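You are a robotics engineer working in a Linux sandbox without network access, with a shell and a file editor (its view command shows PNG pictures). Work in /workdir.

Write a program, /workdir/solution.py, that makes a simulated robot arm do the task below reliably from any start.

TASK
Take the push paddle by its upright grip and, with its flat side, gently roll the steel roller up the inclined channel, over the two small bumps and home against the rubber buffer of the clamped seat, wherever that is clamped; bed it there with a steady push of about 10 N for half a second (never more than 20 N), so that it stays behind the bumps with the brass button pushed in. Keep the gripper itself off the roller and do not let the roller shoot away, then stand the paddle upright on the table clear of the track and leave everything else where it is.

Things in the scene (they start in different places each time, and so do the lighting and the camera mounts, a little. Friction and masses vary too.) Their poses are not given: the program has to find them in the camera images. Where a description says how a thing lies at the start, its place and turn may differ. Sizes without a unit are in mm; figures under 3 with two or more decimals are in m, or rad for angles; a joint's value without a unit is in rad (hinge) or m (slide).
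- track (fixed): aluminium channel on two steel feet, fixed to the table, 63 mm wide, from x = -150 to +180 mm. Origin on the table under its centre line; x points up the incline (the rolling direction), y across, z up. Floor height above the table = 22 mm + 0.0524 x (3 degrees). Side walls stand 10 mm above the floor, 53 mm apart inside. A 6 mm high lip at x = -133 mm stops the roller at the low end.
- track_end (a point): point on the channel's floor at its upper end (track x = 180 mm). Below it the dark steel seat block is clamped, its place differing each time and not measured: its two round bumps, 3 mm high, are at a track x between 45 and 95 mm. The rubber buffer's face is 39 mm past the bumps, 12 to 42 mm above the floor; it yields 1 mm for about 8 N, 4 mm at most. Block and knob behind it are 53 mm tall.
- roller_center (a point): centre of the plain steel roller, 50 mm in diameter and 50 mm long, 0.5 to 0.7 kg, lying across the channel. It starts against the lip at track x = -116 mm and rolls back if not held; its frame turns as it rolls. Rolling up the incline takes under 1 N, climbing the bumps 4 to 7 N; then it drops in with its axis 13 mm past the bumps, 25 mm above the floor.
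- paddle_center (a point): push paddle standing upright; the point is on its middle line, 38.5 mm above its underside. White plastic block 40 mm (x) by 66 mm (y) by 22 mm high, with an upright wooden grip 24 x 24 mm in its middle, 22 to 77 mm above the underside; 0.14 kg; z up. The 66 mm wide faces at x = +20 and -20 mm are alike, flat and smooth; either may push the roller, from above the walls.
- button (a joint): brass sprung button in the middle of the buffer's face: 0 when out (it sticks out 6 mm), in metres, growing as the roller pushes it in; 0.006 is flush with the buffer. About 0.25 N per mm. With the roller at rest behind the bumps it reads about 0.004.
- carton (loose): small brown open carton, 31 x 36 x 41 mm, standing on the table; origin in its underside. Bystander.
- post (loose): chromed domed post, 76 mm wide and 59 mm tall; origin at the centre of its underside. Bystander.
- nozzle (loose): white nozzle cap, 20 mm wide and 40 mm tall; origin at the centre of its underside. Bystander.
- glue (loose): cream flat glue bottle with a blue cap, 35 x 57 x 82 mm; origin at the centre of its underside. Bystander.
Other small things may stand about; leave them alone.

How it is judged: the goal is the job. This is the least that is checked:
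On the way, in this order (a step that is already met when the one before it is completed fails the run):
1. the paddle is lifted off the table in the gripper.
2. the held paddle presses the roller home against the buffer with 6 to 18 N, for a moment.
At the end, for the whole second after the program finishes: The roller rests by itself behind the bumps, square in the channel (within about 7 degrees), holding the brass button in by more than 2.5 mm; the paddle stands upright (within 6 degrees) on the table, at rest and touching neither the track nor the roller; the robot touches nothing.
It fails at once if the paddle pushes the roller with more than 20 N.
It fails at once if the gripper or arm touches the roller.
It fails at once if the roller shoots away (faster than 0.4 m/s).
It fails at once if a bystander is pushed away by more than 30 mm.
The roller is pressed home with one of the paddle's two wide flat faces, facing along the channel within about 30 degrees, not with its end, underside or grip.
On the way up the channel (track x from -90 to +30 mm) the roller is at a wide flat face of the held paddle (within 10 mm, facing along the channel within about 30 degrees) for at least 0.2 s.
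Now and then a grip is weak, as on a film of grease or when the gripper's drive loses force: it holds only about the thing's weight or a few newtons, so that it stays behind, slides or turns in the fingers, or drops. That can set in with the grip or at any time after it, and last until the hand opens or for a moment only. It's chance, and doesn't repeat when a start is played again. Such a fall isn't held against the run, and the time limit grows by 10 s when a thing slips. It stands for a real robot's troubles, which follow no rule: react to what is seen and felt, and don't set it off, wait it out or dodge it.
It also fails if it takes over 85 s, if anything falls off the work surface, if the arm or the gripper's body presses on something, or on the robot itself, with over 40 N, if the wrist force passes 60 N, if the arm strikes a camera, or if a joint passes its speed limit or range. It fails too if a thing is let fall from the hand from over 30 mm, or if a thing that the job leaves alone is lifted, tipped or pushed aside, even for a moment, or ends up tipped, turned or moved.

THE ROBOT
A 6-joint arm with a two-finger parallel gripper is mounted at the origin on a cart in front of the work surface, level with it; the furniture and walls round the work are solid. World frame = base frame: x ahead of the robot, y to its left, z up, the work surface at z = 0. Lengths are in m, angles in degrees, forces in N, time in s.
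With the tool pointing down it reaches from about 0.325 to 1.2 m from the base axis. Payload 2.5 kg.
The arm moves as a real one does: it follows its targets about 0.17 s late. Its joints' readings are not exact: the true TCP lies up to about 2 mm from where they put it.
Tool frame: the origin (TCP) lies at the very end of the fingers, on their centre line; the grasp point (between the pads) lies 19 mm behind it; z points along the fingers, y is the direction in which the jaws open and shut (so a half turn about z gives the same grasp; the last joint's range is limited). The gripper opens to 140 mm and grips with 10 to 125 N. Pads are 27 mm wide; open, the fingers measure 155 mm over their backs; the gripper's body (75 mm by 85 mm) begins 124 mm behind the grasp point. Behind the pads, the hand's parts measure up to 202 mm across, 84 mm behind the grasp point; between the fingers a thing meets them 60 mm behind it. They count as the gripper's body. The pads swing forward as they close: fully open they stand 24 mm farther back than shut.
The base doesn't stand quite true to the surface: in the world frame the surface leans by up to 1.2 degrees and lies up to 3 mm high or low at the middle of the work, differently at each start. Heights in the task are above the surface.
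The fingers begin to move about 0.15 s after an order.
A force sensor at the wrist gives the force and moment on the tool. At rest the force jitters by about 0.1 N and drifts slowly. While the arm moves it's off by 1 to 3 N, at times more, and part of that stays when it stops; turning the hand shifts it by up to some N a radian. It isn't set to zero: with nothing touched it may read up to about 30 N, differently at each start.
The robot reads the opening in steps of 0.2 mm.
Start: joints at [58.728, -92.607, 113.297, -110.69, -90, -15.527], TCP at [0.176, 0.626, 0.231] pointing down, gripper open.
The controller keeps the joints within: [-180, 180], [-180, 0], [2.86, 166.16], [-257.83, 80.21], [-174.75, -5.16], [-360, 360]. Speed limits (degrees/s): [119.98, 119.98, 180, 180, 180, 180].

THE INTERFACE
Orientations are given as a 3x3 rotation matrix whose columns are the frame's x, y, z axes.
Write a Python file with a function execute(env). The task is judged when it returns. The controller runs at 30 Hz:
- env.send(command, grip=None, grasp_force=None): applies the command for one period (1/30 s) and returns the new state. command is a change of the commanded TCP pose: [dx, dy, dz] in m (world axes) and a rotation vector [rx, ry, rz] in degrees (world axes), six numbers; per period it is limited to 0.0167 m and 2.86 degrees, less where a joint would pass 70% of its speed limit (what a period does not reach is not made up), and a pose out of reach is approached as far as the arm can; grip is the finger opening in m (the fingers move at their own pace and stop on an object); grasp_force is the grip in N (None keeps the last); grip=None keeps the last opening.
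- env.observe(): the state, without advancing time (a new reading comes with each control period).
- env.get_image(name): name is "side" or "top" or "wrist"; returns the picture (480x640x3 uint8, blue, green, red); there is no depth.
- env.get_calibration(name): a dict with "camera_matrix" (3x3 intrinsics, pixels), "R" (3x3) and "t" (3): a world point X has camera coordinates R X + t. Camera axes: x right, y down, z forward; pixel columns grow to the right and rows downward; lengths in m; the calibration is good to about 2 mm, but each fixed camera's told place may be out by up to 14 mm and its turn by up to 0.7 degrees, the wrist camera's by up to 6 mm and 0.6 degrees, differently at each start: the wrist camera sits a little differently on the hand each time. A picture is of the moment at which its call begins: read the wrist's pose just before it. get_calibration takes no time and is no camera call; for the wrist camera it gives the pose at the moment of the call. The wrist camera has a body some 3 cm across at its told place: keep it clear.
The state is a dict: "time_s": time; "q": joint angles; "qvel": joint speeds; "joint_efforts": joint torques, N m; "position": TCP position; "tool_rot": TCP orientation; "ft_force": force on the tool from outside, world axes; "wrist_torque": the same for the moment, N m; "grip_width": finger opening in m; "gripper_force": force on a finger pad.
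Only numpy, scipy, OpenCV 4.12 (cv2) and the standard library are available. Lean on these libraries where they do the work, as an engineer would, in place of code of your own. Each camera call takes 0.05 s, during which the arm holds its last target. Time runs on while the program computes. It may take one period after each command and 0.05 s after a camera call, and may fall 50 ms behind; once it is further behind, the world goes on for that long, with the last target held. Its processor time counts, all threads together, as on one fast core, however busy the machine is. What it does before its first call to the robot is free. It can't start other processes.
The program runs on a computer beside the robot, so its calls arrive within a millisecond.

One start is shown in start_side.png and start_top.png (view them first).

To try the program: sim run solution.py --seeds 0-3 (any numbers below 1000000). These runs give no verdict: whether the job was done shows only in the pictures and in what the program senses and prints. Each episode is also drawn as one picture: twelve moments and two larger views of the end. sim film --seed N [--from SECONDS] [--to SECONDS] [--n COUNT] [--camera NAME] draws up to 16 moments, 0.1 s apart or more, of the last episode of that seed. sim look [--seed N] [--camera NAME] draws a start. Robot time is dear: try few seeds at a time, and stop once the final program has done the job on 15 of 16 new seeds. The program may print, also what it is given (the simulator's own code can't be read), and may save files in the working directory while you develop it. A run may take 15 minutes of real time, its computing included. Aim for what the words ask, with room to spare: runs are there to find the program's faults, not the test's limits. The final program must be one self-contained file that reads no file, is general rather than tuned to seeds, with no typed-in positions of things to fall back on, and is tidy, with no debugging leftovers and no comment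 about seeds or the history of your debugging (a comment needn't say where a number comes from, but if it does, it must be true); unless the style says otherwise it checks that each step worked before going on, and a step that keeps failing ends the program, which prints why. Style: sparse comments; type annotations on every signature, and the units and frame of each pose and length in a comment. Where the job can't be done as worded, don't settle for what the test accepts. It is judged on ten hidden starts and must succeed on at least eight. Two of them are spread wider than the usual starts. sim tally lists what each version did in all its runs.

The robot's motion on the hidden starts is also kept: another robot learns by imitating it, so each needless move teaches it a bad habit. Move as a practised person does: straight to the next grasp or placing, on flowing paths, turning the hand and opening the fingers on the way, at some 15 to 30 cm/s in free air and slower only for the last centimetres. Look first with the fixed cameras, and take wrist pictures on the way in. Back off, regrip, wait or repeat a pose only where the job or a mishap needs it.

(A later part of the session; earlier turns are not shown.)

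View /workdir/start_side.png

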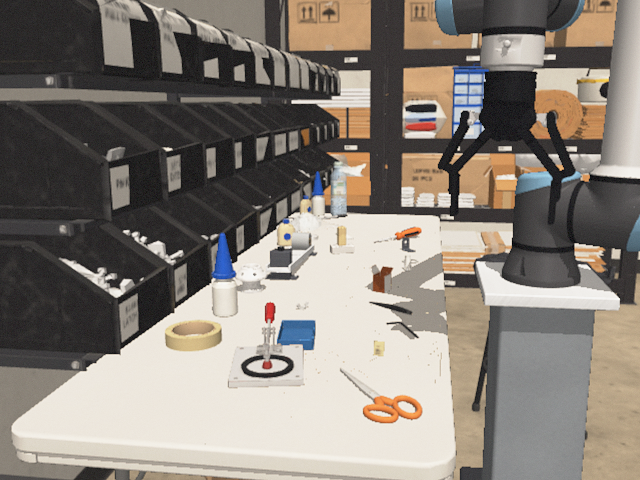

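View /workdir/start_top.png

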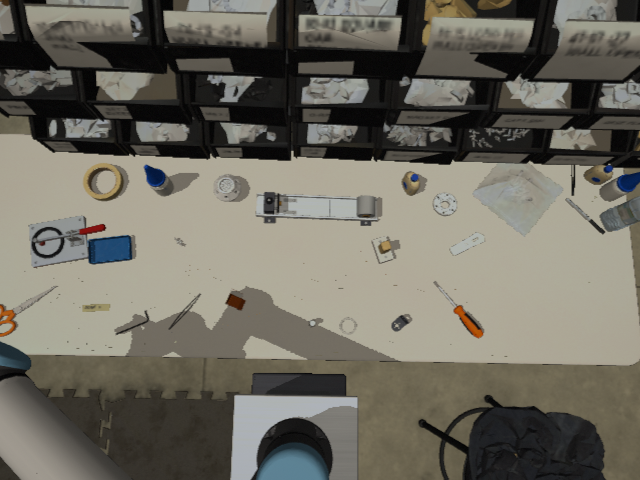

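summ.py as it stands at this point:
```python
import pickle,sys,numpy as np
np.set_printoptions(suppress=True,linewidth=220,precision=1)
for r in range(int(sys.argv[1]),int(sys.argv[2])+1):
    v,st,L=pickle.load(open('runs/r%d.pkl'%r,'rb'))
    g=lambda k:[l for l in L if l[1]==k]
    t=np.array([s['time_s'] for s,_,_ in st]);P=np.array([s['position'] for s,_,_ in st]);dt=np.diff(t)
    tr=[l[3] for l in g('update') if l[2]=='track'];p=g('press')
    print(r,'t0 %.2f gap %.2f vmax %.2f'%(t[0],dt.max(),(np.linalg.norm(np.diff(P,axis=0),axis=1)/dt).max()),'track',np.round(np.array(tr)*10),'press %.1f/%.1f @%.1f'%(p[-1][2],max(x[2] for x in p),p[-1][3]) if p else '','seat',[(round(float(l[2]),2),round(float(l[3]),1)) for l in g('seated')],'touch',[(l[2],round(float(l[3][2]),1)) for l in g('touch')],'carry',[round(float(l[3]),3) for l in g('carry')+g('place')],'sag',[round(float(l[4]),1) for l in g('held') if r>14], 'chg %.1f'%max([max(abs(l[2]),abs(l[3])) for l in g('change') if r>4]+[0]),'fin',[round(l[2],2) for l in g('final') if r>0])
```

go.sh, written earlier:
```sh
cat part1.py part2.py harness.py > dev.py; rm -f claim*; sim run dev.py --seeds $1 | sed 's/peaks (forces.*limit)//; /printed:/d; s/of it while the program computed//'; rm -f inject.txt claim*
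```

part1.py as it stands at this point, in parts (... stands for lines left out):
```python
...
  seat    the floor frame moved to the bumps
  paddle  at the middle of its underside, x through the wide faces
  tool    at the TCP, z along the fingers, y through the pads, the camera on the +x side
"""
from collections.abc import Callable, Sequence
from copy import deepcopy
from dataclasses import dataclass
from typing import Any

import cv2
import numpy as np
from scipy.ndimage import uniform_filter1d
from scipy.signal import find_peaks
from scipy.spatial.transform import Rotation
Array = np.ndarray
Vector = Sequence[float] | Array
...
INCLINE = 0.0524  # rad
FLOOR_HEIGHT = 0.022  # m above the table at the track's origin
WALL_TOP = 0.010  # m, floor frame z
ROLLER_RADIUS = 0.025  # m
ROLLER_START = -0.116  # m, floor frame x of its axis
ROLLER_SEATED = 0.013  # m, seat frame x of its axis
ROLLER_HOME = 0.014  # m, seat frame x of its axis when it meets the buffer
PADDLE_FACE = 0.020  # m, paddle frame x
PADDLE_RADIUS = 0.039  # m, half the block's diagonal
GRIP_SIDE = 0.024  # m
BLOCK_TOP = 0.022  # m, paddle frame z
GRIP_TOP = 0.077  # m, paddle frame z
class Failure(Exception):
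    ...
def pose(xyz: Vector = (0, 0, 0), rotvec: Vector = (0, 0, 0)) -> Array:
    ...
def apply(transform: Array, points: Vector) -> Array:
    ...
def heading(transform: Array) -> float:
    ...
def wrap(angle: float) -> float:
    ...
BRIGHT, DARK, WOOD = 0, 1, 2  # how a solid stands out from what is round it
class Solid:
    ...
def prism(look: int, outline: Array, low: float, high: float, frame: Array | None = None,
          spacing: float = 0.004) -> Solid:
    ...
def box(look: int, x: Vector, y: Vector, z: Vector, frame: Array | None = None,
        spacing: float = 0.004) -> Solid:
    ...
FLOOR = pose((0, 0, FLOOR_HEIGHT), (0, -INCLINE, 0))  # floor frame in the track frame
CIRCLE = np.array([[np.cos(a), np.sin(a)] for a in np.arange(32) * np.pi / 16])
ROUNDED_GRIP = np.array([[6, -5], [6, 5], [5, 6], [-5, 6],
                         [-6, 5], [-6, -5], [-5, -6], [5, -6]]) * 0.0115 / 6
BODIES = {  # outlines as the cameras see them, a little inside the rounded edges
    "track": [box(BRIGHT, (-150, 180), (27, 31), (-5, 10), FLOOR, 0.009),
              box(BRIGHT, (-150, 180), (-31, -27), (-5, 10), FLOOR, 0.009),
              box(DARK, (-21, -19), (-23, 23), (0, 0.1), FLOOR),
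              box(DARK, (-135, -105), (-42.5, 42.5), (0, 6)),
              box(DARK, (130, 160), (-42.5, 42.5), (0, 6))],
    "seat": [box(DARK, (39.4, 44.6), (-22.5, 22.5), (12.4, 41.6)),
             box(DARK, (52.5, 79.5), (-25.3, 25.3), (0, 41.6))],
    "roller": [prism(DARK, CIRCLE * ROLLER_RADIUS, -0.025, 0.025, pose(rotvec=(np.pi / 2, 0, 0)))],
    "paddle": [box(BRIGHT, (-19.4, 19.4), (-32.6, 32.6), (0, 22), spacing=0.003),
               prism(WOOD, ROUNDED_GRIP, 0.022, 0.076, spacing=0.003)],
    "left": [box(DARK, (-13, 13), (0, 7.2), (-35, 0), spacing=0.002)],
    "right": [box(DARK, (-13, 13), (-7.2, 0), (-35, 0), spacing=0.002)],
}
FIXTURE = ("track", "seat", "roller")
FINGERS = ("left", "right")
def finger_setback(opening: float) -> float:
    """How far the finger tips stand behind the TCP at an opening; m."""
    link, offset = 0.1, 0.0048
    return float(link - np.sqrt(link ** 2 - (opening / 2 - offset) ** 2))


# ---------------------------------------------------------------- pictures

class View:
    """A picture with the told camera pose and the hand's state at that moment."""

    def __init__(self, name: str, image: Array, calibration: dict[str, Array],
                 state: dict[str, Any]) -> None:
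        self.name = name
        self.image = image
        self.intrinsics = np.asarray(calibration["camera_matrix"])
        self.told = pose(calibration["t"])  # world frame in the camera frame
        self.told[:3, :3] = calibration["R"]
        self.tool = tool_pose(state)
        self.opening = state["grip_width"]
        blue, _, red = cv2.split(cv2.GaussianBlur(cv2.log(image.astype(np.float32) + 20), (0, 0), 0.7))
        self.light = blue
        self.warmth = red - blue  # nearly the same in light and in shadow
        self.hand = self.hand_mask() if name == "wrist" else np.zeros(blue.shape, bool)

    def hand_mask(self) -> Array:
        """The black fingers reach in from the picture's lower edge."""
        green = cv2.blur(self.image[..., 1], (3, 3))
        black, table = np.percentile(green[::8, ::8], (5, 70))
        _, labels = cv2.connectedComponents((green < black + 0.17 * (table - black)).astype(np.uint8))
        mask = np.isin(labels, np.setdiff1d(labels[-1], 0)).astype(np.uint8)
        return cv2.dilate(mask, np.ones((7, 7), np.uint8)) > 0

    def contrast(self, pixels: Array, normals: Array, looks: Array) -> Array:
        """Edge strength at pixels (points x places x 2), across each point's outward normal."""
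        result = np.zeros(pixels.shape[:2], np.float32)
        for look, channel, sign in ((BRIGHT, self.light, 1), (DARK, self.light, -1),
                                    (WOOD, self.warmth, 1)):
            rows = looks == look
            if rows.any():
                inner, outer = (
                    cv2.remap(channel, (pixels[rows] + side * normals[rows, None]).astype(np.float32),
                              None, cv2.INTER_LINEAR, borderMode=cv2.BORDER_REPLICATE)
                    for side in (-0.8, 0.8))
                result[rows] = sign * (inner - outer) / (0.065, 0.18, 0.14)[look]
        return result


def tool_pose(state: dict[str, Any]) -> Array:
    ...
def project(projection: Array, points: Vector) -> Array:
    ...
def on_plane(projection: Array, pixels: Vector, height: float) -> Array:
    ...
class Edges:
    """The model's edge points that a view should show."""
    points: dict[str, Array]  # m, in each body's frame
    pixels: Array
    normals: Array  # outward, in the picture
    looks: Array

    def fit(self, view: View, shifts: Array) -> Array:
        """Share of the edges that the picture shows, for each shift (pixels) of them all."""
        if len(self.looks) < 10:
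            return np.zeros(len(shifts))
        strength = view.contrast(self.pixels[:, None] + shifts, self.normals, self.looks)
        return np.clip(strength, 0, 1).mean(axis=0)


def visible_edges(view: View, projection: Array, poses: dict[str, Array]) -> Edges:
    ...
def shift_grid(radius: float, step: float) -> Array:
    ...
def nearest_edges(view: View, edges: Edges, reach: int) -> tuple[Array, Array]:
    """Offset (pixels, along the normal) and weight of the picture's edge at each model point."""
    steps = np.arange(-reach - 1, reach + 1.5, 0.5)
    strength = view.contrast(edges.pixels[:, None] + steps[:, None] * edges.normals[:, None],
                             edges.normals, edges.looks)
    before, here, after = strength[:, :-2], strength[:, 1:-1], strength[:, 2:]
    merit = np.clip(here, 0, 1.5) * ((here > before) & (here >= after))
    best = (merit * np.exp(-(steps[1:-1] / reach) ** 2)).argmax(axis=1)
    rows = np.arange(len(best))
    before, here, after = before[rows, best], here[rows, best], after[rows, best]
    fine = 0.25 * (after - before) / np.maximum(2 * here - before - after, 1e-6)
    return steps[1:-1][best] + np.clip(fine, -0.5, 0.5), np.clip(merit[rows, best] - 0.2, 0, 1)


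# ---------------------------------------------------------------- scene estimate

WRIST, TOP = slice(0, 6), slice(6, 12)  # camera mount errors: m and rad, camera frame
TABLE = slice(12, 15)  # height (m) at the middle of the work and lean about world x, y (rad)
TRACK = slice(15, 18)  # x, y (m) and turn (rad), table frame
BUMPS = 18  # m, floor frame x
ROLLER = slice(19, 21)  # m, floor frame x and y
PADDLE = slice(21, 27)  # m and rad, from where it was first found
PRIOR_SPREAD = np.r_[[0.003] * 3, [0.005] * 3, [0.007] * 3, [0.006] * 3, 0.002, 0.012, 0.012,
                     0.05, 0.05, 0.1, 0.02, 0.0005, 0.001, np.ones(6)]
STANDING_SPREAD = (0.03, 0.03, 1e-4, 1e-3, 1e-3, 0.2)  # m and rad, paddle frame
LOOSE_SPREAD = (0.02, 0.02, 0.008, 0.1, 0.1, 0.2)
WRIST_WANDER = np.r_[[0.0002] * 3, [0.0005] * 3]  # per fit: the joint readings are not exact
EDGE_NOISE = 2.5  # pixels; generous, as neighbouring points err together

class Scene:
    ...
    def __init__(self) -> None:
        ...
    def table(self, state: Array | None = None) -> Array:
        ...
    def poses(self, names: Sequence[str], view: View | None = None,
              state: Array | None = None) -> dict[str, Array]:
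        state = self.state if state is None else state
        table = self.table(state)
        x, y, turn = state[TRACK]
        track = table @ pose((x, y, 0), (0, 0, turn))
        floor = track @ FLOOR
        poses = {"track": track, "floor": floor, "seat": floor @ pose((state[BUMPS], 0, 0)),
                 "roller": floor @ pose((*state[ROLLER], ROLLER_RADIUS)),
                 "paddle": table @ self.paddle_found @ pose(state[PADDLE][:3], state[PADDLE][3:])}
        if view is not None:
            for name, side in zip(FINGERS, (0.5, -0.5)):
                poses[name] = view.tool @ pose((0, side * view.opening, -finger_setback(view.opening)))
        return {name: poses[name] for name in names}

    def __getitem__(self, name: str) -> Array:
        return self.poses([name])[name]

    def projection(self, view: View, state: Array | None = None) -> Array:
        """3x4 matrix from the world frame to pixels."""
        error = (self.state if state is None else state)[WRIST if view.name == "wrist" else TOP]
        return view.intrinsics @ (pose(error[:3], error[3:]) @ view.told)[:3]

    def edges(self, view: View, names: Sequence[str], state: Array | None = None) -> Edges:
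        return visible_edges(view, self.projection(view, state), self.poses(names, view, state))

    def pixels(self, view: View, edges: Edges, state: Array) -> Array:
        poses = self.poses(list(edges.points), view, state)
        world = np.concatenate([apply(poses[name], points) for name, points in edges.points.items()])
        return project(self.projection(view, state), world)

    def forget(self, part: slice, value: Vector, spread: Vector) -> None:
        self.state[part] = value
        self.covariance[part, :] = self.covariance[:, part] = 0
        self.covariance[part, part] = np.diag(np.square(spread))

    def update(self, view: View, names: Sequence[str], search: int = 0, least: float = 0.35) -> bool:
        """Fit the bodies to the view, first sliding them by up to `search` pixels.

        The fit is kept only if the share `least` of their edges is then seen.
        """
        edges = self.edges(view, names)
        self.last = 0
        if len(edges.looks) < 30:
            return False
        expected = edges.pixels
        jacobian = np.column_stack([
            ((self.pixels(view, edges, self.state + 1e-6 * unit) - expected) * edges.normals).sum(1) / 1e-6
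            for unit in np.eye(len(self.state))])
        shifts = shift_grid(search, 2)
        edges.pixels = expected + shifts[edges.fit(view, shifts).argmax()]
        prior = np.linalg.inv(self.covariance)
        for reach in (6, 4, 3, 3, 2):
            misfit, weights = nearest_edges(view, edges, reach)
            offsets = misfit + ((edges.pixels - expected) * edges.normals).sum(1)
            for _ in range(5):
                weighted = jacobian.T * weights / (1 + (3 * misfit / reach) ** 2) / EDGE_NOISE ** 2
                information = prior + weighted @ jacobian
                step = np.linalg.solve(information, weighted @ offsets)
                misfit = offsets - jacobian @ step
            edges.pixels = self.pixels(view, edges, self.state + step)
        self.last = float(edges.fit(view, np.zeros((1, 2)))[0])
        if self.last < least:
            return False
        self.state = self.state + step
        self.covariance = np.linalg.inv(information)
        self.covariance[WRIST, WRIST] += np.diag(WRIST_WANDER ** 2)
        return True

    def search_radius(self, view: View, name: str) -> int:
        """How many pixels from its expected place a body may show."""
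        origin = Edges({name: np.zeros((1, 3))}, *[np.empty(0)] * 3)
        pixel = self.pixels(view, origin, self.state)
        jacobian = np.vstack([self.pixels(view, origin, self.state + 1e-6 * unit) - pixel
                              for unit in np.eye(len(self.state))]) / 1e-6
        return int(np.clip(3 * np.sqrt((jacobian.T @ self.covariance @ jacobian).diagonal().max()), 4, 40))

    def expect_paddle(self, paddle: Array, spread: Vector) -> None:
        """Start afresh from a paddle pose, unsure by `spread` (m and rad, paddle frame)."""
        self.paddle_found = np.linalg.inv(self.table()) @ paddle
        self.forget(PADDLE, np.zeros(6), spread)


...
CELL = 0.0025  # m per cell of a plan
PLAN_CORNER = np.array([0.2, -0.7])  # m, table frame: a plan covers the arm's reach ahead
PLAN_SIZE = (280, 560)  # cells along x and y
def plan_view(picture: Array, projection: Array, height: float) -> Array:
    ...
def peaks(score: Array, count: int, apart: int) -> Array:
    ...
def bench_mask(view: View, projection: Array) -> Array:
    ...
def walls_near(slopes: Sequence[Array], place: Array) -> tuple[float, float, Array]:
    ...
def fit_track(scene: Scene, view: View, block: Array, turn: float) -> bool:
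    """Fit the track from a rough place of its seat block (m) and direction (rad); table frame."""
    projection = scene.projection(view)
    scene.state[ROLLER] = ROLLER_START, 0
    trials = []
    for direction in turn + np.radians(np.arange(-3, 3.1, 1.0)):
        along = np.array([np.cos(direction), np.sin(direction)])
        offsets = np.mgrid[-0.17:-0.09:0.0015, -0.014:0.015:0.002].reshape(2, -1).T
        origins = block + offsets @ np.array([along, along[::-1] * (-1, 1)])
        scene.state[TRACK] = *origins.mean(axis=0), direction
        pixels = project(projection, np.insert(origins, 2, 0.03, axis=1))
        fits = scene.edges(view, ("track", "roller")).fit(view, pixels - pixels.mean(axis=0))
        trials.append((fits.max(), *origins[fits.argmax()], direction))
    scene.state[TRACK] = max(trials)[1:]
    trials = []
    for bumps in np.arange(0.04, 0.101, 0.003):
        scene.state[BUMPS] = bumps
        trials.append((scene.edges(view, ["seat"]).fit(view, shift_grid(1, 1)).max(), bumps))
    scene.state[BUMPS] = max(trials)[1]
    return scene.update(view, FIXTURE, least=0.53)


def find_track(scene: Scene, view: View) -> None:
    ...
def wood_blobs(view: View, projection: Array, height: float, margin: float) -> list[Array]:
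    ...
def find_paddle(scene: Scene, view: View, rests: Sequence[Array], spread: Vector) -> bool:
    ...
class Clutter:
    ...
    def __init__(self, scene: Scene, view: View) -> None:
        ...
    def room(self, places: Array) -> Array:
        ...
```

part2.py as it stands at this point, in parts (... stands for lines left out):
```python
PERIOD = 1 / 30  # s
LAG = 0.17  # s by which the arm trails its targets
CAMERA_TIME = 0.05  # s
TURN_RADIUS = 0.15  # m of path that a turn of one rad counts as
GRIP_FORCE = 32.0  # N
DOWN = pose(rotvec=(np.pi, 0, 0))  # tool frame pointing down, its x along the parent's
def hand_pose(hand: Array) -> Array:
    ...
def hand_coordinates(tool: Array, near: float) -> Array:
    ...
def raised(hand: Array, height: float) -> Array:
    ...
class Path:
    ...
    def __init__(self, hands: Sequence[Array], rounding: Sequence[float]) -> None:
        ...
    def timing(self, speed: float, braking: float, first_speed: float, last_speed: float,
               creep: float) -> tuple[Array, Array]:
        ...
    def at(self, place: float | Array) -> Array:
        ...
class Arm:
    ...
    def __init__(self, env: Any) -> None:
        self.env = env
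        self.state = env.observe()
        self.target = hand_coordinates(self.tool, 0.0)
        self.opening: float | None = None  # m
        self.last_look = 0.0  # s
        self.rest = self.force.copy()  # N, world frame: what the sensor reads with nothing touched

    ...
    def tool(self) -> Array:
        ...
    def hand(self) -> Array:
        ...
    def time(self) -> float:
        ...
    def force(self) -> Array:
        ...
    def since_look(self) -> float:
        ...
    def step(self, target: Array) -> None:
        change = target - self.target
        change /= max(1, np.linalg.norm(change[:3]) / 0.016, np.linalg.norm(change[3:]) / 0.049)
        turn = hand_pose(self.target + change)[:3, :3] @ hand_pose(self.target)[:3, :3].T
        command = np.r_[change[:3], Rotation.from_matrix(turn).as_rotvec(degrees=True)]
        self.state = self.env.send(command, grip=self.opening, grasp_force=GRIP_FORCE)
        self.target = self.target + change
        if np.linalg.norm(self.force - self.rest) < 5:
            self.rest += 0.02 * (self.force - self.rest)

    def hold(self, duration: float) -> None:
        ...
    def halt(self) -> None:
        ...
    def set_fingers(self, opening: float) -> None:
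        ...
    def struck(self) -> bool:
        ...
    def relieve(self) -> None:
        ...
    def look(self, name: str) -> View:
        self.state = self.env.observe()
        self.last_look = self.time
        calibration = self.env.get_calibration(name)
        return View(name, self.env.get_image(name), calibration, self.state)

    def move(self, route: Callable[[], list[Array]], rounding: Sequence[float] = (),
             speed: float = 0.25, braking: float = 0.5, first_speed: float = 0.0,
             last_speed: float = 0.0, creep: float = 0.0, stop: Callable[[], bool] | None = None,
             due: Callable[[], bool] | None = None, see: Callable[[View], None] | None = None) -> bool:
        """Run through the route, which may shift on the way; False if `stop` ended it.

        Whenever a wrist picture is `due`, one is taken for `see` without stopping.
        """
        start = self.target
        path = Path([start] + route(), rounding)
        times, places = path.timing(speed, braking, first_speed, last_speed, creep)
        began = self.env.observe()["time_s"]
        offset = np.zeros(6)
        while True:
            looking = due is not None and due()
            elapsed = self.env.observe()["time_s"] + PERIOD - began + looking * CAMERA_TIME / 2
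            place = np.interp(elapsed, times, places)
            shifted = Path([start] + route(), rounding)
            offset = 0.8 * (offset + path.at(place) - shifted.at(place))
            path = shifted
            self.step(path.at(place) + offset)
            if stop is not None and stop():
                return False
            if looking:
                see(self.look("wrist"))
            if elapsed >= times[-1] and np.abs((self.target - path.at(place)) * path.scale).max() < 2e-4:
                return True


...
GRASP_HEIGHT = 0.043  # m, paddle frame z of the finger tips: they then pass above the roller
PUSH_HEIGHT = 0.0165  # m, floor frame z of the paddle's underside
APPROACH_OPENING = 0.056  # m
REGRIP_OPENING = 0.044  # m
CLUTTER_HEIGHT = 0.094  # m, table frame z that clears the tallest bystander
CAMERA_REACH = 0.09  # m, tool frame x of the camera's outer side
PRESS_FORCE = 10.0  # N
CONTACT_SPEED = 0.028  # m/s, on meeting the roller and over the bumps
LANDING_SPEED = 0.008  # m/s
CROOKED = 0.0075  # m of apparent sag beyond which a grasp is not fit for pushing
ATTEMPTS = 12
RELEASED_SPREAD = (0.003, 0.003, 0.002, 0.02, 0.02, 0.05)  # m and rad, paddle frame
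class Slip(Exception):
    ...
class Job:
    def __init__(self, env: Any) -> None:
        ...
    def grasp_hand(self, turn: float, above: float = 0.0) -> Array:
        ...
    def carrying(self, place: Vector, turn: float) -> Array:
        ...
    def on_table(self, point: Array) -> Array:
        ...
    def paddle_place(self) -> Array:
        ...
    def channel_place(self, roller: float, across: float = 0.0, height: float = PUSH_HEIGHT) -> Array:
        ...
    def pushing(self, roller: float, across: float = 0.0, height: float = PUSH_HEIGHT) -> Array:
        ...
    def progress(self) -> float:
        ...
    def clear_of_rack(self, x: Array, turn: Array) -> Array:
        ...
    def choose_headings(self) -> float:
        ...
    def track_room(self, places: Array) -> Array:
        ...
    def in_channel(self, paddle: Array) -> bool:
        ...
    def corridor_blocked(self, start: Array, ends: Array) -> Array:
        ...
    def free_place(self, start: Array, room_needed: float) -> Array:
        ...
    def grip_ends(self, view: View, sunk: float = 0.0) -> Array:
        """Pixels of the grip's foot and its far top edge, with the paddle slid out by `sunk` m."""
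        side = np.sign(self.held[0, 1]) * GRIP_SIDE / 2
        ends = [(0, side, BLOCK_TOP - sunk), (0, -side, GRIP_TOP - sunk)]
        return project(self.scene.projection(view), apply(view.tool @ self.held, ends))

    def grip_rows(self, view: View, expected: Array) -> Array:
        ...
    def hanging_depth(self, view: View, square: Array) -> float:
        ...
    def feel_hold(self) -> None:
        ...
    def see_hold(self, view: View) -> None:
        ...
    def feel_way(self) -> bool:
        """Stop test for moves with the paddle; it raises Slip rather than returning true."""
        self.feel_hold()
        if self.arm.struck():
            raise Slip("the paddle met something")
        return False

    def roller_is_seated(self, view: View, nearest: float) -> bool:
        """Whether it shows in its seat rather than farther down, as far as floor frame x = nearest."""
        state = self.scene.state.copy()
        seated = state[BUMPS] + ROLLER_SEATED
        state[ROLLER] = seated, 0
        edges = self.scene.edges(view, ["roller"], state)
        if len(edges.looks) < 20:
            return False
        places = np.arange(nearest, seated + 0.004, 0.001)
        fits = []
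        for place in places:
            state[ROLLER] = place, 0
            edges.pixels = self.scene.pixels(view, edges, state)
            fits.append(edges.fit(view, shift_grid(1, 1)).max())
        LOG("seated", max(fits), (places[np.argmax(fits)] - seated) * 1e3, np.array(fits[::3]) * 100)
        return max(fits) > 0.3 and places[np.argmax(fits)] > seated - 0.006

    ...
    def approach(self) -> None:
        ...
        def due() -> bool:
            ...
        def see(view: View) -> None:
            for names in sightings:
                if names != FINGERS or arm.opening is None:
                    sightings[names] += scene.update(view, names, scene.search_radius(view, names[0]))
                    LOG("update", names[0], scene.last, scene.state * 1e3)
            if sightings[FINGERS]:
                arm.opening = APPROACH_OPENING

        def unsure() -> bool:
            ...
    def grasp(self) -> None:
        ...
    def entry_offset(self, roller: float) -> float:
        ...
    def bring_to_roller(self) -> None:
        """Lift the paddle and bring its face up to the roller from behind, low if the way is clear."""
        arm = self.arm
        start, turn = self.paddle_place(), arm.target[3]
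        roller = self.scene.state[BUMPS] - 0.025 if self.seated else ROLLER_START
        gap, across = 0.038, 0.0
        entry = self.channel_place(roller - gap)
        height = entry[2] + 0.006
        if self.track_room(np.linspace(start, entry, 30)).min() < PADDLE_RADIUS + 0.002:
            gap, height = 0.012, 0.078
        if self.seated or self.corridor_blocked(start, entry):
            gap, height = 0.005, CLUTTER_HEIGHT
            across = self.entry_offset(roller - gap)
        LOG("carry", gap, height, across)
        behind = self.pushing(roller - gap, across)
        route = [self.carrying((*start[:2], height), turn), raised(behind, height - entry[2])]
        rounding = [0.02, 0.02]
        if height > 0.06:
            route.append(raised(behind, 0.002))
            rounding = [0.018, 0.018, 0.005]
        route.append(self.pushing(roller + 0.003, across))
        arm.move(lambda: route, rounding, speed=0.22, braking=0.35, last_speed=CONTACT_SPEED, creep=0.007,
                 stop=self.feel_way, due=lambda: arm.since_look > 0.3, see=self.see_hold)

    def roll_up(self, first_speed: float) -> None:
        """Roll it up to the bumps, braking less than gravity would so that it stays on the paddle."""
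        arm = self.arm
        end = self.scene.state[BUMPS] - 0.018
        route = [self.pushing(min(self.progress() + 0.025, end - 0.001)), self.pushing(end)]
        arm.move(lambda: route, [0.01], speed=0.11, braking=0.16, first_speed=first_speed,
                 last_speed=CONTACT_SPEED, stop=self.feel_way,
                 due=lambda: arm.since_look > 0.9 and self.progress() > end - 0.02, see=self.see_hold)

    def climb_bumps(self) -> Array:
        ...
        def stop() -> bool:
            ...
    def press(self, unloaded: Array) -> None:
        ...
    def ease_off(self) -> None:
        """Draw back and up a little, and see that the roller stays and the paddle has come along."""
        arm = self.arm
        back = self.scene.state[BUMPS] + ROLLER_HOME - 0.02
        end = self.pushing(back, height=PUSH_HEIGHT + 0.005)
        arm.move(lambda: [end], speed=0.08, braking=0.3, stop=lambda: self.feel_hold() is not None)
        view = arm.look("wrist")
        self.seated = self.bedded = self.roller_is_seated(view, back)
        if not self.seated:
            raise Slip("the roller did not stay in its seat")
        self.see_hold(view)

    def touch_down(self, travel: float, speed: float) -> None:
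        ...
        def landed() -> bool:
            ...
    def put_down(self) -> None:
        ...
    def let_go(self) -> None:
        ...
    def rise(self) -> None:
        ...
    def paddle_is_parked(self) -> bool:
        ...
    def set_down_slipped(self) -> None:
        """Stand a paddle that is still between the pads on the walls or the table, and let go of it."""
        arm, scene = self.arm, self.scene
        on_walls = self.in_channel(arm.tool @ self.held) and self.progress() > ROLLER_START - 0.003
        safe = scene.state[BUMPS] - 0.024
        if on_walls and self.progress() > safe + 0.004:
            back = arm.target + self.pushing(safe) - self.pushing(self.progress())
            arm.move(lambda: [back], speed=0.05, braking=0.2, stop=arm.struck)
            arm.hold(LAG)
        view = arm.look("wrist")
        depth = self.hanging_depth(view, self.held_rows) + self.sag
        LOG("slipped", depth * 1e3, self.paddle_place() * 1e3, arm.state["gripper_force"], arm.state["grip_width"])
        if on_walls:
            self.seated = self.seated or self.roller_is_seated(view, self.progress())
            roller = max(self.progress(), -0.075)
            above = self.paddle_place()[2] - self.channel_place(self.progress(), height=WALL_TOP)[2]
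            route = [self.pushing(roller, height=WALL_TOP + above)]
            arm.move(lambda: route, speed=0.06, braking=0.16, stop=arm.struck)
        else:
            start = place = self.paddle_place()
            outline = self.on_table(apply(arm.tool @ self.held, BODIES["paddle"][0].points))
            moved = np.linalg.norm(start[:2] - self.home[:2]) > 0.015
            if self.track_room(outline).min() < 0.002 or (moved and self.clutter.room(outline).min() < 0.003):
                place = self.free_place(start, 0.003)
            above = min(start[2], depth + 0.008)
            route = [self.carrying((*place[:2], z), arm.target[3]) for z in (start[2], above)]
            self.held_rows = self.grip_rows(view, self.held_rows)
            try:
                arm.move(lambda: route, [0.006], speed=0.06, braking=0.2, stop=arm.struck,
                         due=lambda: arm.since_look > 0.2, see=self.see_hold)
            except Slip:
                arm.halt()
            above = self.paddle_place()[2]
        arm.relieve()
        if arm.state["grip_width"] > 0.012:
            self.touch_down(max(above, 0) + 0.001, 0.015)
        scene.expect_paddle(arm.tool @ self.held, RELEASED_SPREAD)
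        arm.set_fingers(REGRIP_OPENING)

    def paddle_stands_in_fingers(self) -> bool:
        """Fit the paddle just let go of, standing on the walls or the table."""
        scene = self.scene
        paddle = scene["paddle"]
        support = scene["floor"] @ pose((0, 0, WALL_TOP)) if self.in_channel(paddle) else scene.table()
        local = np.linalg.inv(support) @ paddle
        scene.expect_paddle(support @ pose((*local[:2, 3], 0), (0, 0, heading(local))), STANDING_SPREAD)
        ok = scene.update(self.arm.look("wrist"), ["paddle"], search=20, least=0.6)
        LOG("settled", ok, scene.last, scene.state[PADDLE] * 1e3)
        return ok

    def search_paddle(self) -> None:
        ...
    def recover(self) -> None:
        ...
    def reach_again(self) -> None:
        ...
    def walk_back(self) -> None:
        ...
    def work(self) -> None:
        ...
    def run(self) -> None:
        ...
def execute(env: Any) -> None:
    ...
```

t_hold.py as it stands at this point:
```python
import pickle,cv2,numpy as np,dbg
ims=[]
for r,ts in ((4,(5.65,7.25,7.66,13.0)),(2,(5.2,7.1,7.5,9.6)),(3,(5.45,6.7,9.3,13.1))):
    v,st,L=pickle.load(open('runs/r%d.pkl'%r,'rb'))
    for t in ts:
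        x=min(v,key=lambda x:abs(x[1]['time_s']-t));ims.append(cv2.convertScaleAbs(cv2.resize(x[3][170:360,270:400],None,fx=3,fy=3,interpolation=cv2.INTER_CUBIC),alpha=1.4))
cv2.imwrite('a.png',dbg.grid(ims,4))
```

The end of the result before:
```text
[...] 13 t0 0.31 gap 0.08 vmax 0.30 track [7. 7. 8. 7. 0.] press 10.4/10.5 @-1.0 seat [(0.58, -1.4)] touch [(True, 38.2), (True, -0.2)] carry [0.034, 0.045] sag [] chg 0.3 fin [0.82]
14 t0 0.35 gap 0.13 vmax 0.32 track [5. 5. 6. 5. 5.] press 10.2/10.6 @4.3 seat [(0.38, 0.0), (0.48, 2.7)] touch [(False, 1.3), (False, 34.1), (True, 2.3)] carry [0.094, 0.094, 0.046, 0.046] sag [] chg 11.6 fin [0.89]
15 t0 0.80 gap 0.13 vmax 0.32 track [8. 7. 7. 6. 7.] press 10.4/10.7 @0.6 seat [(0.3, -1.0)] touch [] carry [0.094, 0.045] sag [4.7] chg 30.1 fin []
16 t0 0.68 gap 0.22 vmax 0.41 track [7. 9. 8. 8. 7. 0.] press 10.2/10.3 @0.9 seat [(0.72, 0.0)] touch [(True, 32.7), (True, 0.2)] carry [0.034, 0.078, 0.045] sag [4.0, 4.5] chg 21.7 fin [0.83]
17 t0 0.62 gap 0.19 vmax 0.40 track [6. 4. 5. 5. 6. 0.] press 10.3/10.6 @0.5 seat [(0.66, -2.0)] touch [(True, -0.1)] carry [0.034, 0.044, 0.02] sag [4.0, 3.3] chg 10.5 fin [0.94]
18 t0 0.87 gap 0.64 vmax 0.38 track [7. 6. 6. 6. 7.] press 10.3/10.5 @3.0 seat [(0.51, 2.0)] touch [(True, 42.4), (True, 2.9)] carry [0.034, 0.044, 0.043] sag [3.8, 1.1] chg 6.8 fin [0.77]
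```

```bash
cd /workdir; python3 - <<'E'
s=open('part1.py').read()
s=s.replace('''                 state: dict[str, Any]) -> None:
        self.name = name
''','''                 state: dict[str, Any], velocity: Vector = (0,) * 6) -> None:
        self.name = name
        self.velocity = np.asarray(velocity, float)  # of the tool: m/s and rad/s, world axes
''')
s=s.replace("PRIOR_SPREAD = np.r_","DELAY = 27  # s by which a blurred wrist picture trails its moment\nPRIOR_SPREAD = np.r_").replace("0.001, np.ones(6)]","0.001, np.ones(6), 0.01]")
s=s.replace('''            for name, side in zip(FINGERS, (0.5, -0.5)):
                poses[name] = view.tool @''','''            tool = self.tool(view, state)
            for name, side in zip(FINGERS, (0.5, -0.5)):
                poses[name] = tool @''').replace("        if view is not None:\n","        if view is not None and names[0] in FINGERS:\n")
a=s.index("    def projection(");b=s.index("    def edges(")
s=s[:a]+'''    def tool(self, view: View, state: Array | None = None) -> Array:
        """The tool's pose at the moment the picture shows."""
        motion = -view.velocity * (self.state if state is None else state)[DELAY]
        tool = pose(view.tool[:3, 3] + motion[:3], motion[3:])
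        tool[:3, :3] = tool[:3, :3] @ view.tool[:3, :3]
        return tool

    def projection(self, view: View, state: Array | None = None) -> Array:
        """3x4 matrix from the world frame to pixels."""
        state = self.state if state is None else state
        error, told = state[TOP], view.told
        if view.name == "wrist":
            error, told = state[WRIST], told @ view.tool @ np.linalg.inv(self.tool(view, state))
        return view.intrinsics @ (pose(error[:3], error[3:]) @ told)[:3]

'''+s[b:]
s=s.replace('''    def fit(self, view: View, shifts: Array) -> Array:
        """Share of the edges that the picture shows, for each shift (pixels) of them all."""''','''    def fit(self, view: View, shifts: Array, most: int = 1000) -> Array:
        """Share of the edges seen, judged at `most` points, for each shift (pixels) of them all."""''')
s=s.replace("        strength = view.contrast(self.pixels[:, None] + shifts, self.normals, self.looks)\n","        some = slice(None, None, 1 + len(self.looks) // most)\n        strength = view.contrast(self.pixels[some, None] + shifts, self.normals[some], self.looks[some])\n")
s=s.replace("shifts[edges.fit(view, shifts).argmax()]\n        prior","shifts[edges.fit(view, shifts, 150).argmax()]\n        prior")
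s=s.replace('''                inner, outer = (
                    cv2.remap(channel, (pixels[rows] + side * normals[rows, None]).astype(np.float32),
                              None, cv2.INTER_LINEAR, borderMode=cv2.BORDER_REPLICATE)
                    for side in (-0.8, 0.8))''','''                places = pixels[rows].astype(np.float32)
                across = 0.8 * normals[rows, None].astype(np.float32)
                inner, outer = (cv2.remap(channel, side, None, cv2.INTER_LINEAR, borderMode=cv2.BORDER_REPLICATE)
                                for side in (places - across, places + across))''')
s=s.replace("mask = np.isin(labels, np.setdiff1d(labels[-1], 0)).astype(np.uint8)","fingers = np.zeros(count, np.uint8)\n        fingers[labels[-1][labels[-1] > 0]] = 1").replace("cv2.dilate(mask, np.ones((7, 7)","cv2.dilate(fingers[labels], np.ones((7, 7)").replace("_, labels = cv2.connectedComponents((green","count, labels = cv2.connectedComponents((green")
open('part1.py','w').write(s)

s=open('part2.py').read()
s=s.replace("        self.state = self.env.send(","        before, then = self.tool, self.time\n        self.state = self.env.send(")
s=s.replace("        self.target = self.target + change\n","""        self.target = self.target + change
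        turned = cv2.Rodrigues(self.tool[:3, :3] @ before[:3, :3].T)[0].ravel()
        self.velocity = np.r_[self.tool[:3, 3] - before[:3, 3], turned] / (self.time - then)
""")
s=s.replace("        self.last_look = 0.0  # s\n","        self.velocity = np.zeros(6)  # of the tool: m/s and rad/s, world axes\n        self.last_look = 0.0  # s\n",1)
s=s.replace("calibration, self.state)","calibration, self.state, self.velocity)")
s=s.replace("apply(view.tool @ self.held, ends)","apply(self.scene.tool(view) @ self.held, ends)")
s=s.replace('''        began = self.env.observe()["time_s"]
        offset = np.zeros(6)
''','''        clock, then = 0.0, self.env.observe()["time_s"]
        offset = np.zeros(6)
''').replace('''            elapsed = self.env.observe()["time_s"] + PERIOD - began + looking * CAMERA_TIME / 2
''','''            now = self.env.observe()["time_s"]
            clock, then = clock + min(now - then, PERIOD + CAMERA_TIME), now
            elapsed = clock + PERIOD + looking * CAMERA_TIME / 2
''')
a=s.index("    def roller_is_seated");b=s.index("    # Steps")
s=s[:a]+'''    def seated_odds(self, view: View, nearest: float) -> float:
        """How much better the roller shows in its seat than farther down, to floor frame x = nearest."""
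        state = self.scene.state.copy()
        seated = state[BUMPS] + ROLLER_SEATED
        state[ROLLER] = seated, 0
        edges = self.scene.edges(view, ["roller"], state)
        places = np.arange(min(nearest, seated - 0.012), seated + 0.004, 0.001)
        fits = np.zeros(len(places))
        for index, place in enumerate(places):
            state[ROLLER] = place, 0
            edges.pixels = self.scene.pixels(view, edges, state)
            fits[index] = edges.fit(view, shift_grid(1, 1)).max() + 0.05
        LOG("seated", fits[places > seated - 0.006].max() / fits[places < seated - 0.009].max(), (places[np.argmax(fits)] - seated) * 1e3, np.array(fits[::3]) * 100)
        return float(fits[places > seated - 0.006].max() / fits[places < seated - 0.009].max())

    def see_way(self, view: View) -> None:
        """Check the hold, and sharpen the track's pose from close by."""
        self.see_hold(view)
        undisturbed = not self.seated and self.progress() < ROLLER_START - 0.003
        self.scene.update(view, FIXTURE if undisturbed else ("track", "seat"), search=4, least=0.45)
        LOG("way", self.scene.last, self.scene.state * 1e3)

'''+s[b:]
s=s.replace("self.roller_is_seated(view, back)","self.seated_odds(view, back) > 0.85").replace("self.roller_is_seated(view, self.progress())","self.seated_odds(view, self.progress()) > 1.4")
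a=s.index("        behind = self.pushing(roller - gap, across)");b=s.index("    def roll_up")
s=s[:a]+'''        lifted = self.carrying((*start[:2], height), turn)

        def route() -> list[Array]:
            behind = self.pushing(roller - gap, across)
            down = [raised(behind, 0.002)] if height > 0.06 else []
            return [lifted, raised(behind, height - entry[2]), *down, self.pushing(roller + 0.003, across)]

        arm.move(route, (0.018, 0.018, 0.005) if height > 0.06 else (0.02, 0.02), speed=0.22, braking=0.35,
                 last_speed=CONTACT_SPEED, creep=0.007, stop=self.feel_way,
                 due=lambda: arm.since_look > 0.3, see=self.see_way)

'''+s[b:]
s=s.replace('''        route = [self.pushing(min(self.progress() + 0.025, end - 0.001)), self.pushing(end)]
        arm.move(lambda: route, [0.01], speed=0.11, braking=0.16, first_speed=first_speed,
                 last_speed=CONTACT_SPEED, stop=self.feel_way,
                 due=lambda: arm.since_look > 0.9 and self.progress() > end - 0.02, see=self.see_hold)''','''        centred = min(self.progress() + 0.025, end - 0.001)
        arm.move(lambda: [self.pushing(centred), self.pushing(end)], [0.01], speed=0.11, braking=0.16,
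                 first_speed=first_speed, last_speed=CONTACT_SPEED, stop=self.feel_way,
                 due=lambda: arm.since_look > 0.9 and self.progress() > end - 0.022, see=self.see_way)''')
s=s.replace("search=20, least=0.6","search=20, least=0.58")
open('part2.py','w').write(s)
E
cat > t_delay.py <<'E'
import part1 as S,pickle,cv2,numpy as np,sys,time
np.set_printoptions(suppress=True,linewidth=200,precision=1)
for r in map(int,sys.argv[1:]):
    o,st,L=pickle.load(open('runs/r%d.pkl'%r,'rb'));T=np.array([s['time_s'] for s,_,_ in st])
    tg=[l[0] for l in L if l[1]=='held'][0];pr=[l for l in L if l[1]=='press'];tp=pr[0][0]
    def mk(n,s,c,im):
        i=np.abs(T-s['time_s']).argmin();a,b=st[max(i-1,0)][0],st[i][0]
        vel=np.r_[b['position']-a['position'],cv2.Rodrigues(b['tool_rot']@a['tool_rot'].T)[0].ravel()]/max(b['time_s']-a['time_s'],.03)
        return S.View(n,im,c,s,vel)
    v=mk(*o[0]);sc=S.Scene();S.find_track(sc,v);S.find_paddle(sc,v,[np.eye(4)],S.STANDING_SPREAD);ts=[]
    for k,x in enumerate([x for x in o[1:] if x[1]['time_s']<tg-.2]):
        t=time.process_time();v=mk(*x)
        for n in (S.FINGERS,S.FIXTURE,('paddle',))[k>0:]: sc.update(v,n,sc.search_radius(v,n[0]))
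        ts.append(time.process_time()-t)
    P=st[np.abs(T-pr[-1][0]).argmin()][0]['position']
    def rep(): p=S.apply(np.linalg.inv(sc['seat']),P);return np.r_[p[0]+.045-.014,p[1],p[2]-.0598,sc.state[27]]*1e3
    a=rep()
    for x in o:
        if tg<x[1]['time_s']<tp: sc.update(mk(*x),('track','seat'),4,.45)
    print(r,'was %.1f'%pr[-1][3],a,rep(),np.array(ts)*1e3)
E
OMP_NUM_THREADS=1 python3 t_delay.py 5 6 7 8 9 10 11 14 15 16 17 18
```

```text
5 was 0.6 [2.8 0.3 0.3 0.7] [ 3.1  0.3  0.2 -0.9] [95.1 53.5 70.7 70.8 69.9]
6 was 1.2 [ 3.7 -0.2 -0.1 -0.6] [ 3.5 -0.3 -0.1  0.1] [96.3 55.4 57.  71.9 70.5 71.5]
7 was 1.2 [ 3.2  0.  -0.2  1.2] [ 3.   0.2 -0.7  1.1] [95.7 55.9 53.1 69.9 71.7]
8 was 0.3 [ 1.8 -0.2 -0.2  3.4] [ 2.2 -0.4 -0.4  3.1] [93.4 52.4 51.8 69.  50.8 52. ]
9 was 1.1 [ 3.4 -0.3  0.   0.1] [ 3.  -0.2 -0.1  0.5] [93.9 55.1 52.2 51.6 51.1 52.5]
10 was 1.7 [ 2.9 -0.5  0.3  4.8] [ 3.4 -0.7  0.1  4.1] [96.4 74.  73.5 71.5 70. ]
11 was 0.5 [ 2.8 -0.4 -0.1  0.6] [ 2.8 -0.3 -0.3  0.3] [92.2 55.3 53.5 54.  51.4 51. ]
14 was 4.3 [ 4.9 -0.8 -0.1  6.5] [ 4.2 -1.2  0.6  8.8] [94.3 55.9 70.7 69.9 68.6]
15 was 0.6 [ 2.4 -0.4 -0.   1.9] [ 3.   0.  -0.   0.6] [96.  74.  73.8 72.8 71.9]
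16 was 0.9 [ 3.5 -0.1 -0.1 -1. ] [ 3.3 -0.1 -0.6  0.1] [96.7 56.1 52.3 70.  69.1 53.4]
17 was 0.5 [-0.5 -1.7  0.9 20.9] [ 1.9 -1.2  0.9 15.5] [96.3 55.4 55.1 53.3 69.3 51.6]
18 was 3.0 [ 5.2 -0.   0.   2. ] [ 4.3 -0.1 -0.3  5.9] [98.9 56.7 74.1 70.1 70.5]
```

```bash
cd /workdir; python3 - <<'E'
s=open('part1.py').read()
a=s.index("    def search_radius");b=s.index("    def expect_paddle")
s=s[:a]+s[b:]
s=s.replace('''        """Fit the bodies to the view, first sliding them by up to `search` pixels.

        The fit is kept only if the share `least` of their edges is then seen.''','''        """Fit the bodies to the view, first sliding them by up to `search` pixels.

        Without `search` they slide as far as they are unsure. The fit is kept only if the share
        `least` of their edges is then seen.''').replace("search: int = 0, least: float = 0.35","search: float | None = None,\n               least: float = 0.35")
s=s.replace("        shifts = shift_grid(search, 2)\n","""        if search is None:
            spread = np.sqrt(((jacobian @ self.covariance) * jacobian).sum(1).max())
            search = np.clip(3 * spread, 6, 40)
        shifts = shift_grid(search, 2)
""").replace("scene.update(view, FIXTURE, least=0.53)","scene.update(view, FIXTURE, search=0, least=0.53)")
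s=s.replace("        self.hand = self.hand_mask() if name == \"wrist\" else np.zeros(blue.shape, bool)\n\n    def hand_mask(self) -> Array:\n        \"\"\"The black fingers reach in from the picture's lower edge.\"\"\"\n","\n    @cached_property\n    def hand(self) -> Array:\n        \"\"\"Mask of the black fingers, which reach in from a wrist picture's lower edge.\"\"\"\n        if self.name != \"wrist\":\n            return np.zeros(self.light.shape, bool)\n")
s=s.replace("from typing import","from functools import cached_property\nfrom typing import")
s=s.replace("        blue, _, red = cv2.split(cv2.GaussianBlur(cv2.log(image.astype(np.float32) + 20), (0, 0), 0.7))\n","        blue, red = (cv2.GaussianBlur(cv2.LUT(colour, LOG_SCALE), (5, 5), 0.7) for colour in cv2.split(image)[::2])\n")
s=s.replace("class View:","LOG_SCALE = np.log(np.arange(256, dtype=np.float32) + 20)\n\n\nclass View:")
open('part1.py','w').write(s)
s=open('part2.py').read()
s=s.replace(", scene.search_radius(view, names[0])","")
open('part2.py','w').write(s)
E
sed -i 's/,sc.search_radius(v,n\[0\])//' t_*.py; OMP_NUM_THREADS=1 python3 t_delay.py 5 14 17 18; OMP_NUM_THREADS=1 python3 -m cProfile -s tottime t_delay.py 5 14 17 18 | head -22; bash go.sh 50,51,84,186 | grep -v drawn; python3 summ.py 19 22
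```

```text
5 was 0.6 [2.8 0.3 0.3 0.8] [ 3.1  0.3  0.2 -0.9] [86.1 38.8 61.9 59.5 62.2]
14 was 4.3 [ 5.  -0.8 -0.1  6.6] [ 4.3 -1.2  0.5  9. ] [66.7 40.6 49.9 53.  45.6]
17 was 0.5 [-0.7 -1.8  0.9 21.6] [ 1.9 -1.2  0.8 16. ] [66.8 31.3 30.2 31.5 47.  28.5]
18 was 3.0 [ 5.2 -0.1  0.   2.2] [ 4.3 -0.2 -0.3  5.9] [66.3 31.8 47.5 46.9 46.7]
5 was 0.6 [2.8 0.3 0.3 0.8] [ 3.1  0.3  0.2 -0.9] [69.2 32.7 67.9 78.7 73.4]
14 was 4.3 [ 5.  -0.8 -0.1  6.6] [ 4.3 -1.2  0.5  9. ] [73.5 38.4 56.4 53.8 62.7]
17 was 0.5 [-0.7 -1.8  0.9 21.6] [ 1.9 -1.2  0.8 16. ] [87.5 38.4 35.1 33.5 53.7 31.9]
18 was 3.0 [ 5.2 -0.1  0.   2.2] [ 4.3 -0.2 -0.3  5.9] [104.4  54.1  79.2  76.6  76.2]
         1573138 function calls (1549831 primitive calls) in 5.169 seconds

   Ordered by: internal time

   ncalls  tottime  percall  cumtime  percall filename:lineno(function)
    16702    0.621    0.000    0.621    0.000 {Rodrigues}
     3164    0.363    0.000    0.363    0.000 {remap}
      819    0.301    0.000    0.612    0.001 part1.py:180(contrast)
      461    0.264    0.001    0.708    0.002 part1.py:230(visible_edges)
       83    0.149    0.002    2.142    0.026 part1.py:371(update)
      504    0.144    0.000    0.686    0.001 part1.py:221(fit)
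    13312    0.139    0.000    0.146    0.000 part1.py:55(apply)
    12868    0.133    0.000    0.133    0.000 {method 'reduce' of 'numpy.ufunc' objects}
    16648    0.129    0.000    0.881    0.000 part1.py:47(pose)
      118    0.119    0.001    0.119    0.001 {method 'partition' of 'numpy.ndarray' objects}
     2282    0.110    0.000    0.748    0.000 part1.py:324(poses)
     4795    0.088    0.000    0.171    0.000 _linalg.py:557(inv)
      658    0.086    0.000    0.086    0.000 {built-in method marshal.loads}
seed 50: ran (19.37 s, 0.16 s )
  : {'wrist_N': 10.53, 'joint_speed': 0.43}
    run 21
seed 51: ran (17.69 s, 0.38 s )
  : {'wrist_N': 10.48, 'joint_speed': 0.39}
    run 19
seed 84: ran (23.77 s, 0.44 s )
  : {'wrist_N': 18.47, 'joint_speed': 0.29}
    At 7.2 s the grip gave way; taking hold afresh.
    run 22
seed 186: ran (17.76 s, 0.28 s )
  : {'wrist_N': 10.81, 'joint_speed': 0.34}
    run 20
4 run
19 t0 0.46 gap 0.08 vmax 0.28 track [8. 9. 8. 7.] press 10.2/10.3 @0.4 seat [(2.07, -1.0)] touch [(True, -0.6)] carry [0.078, 0.044] sag [3.7] chg 0.2 fin [0.94]
20 t0 0.30 gap 0.14 vmax 0.28 track [8. 8. 8. 8.] press 10.2/10.4 @1.0 seat [(1.62, -2.0)] touch [(True, -1.4)] carry [0.094, 0.045] sag [4.0] chg 0.3 fin [0.78]
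21 t0 0.24 gap 0.08 vmax 0.27 track [7. 7. 7. 7. 0. 0. 0.] press 10.0/10.2 @0.8 seat [(1.09, 0.0)] touch [(True, -1.1)] carry [0.094, 0.044] sag [3.5] chg 0.3 fin [0.82]
22 t0 0.53 gap 0.08 vmax 0.29 track [7. 7. 8. 9. 0. 0.] press 10.2/10.4 @0.4 seat [(2.11, -2.0)] touch [(True, 6.4), (True, -0.1)] carry [0.094, 0.094, 0.044] sag [3.5, 3.4] chg 0.6 fin [0.98]
```

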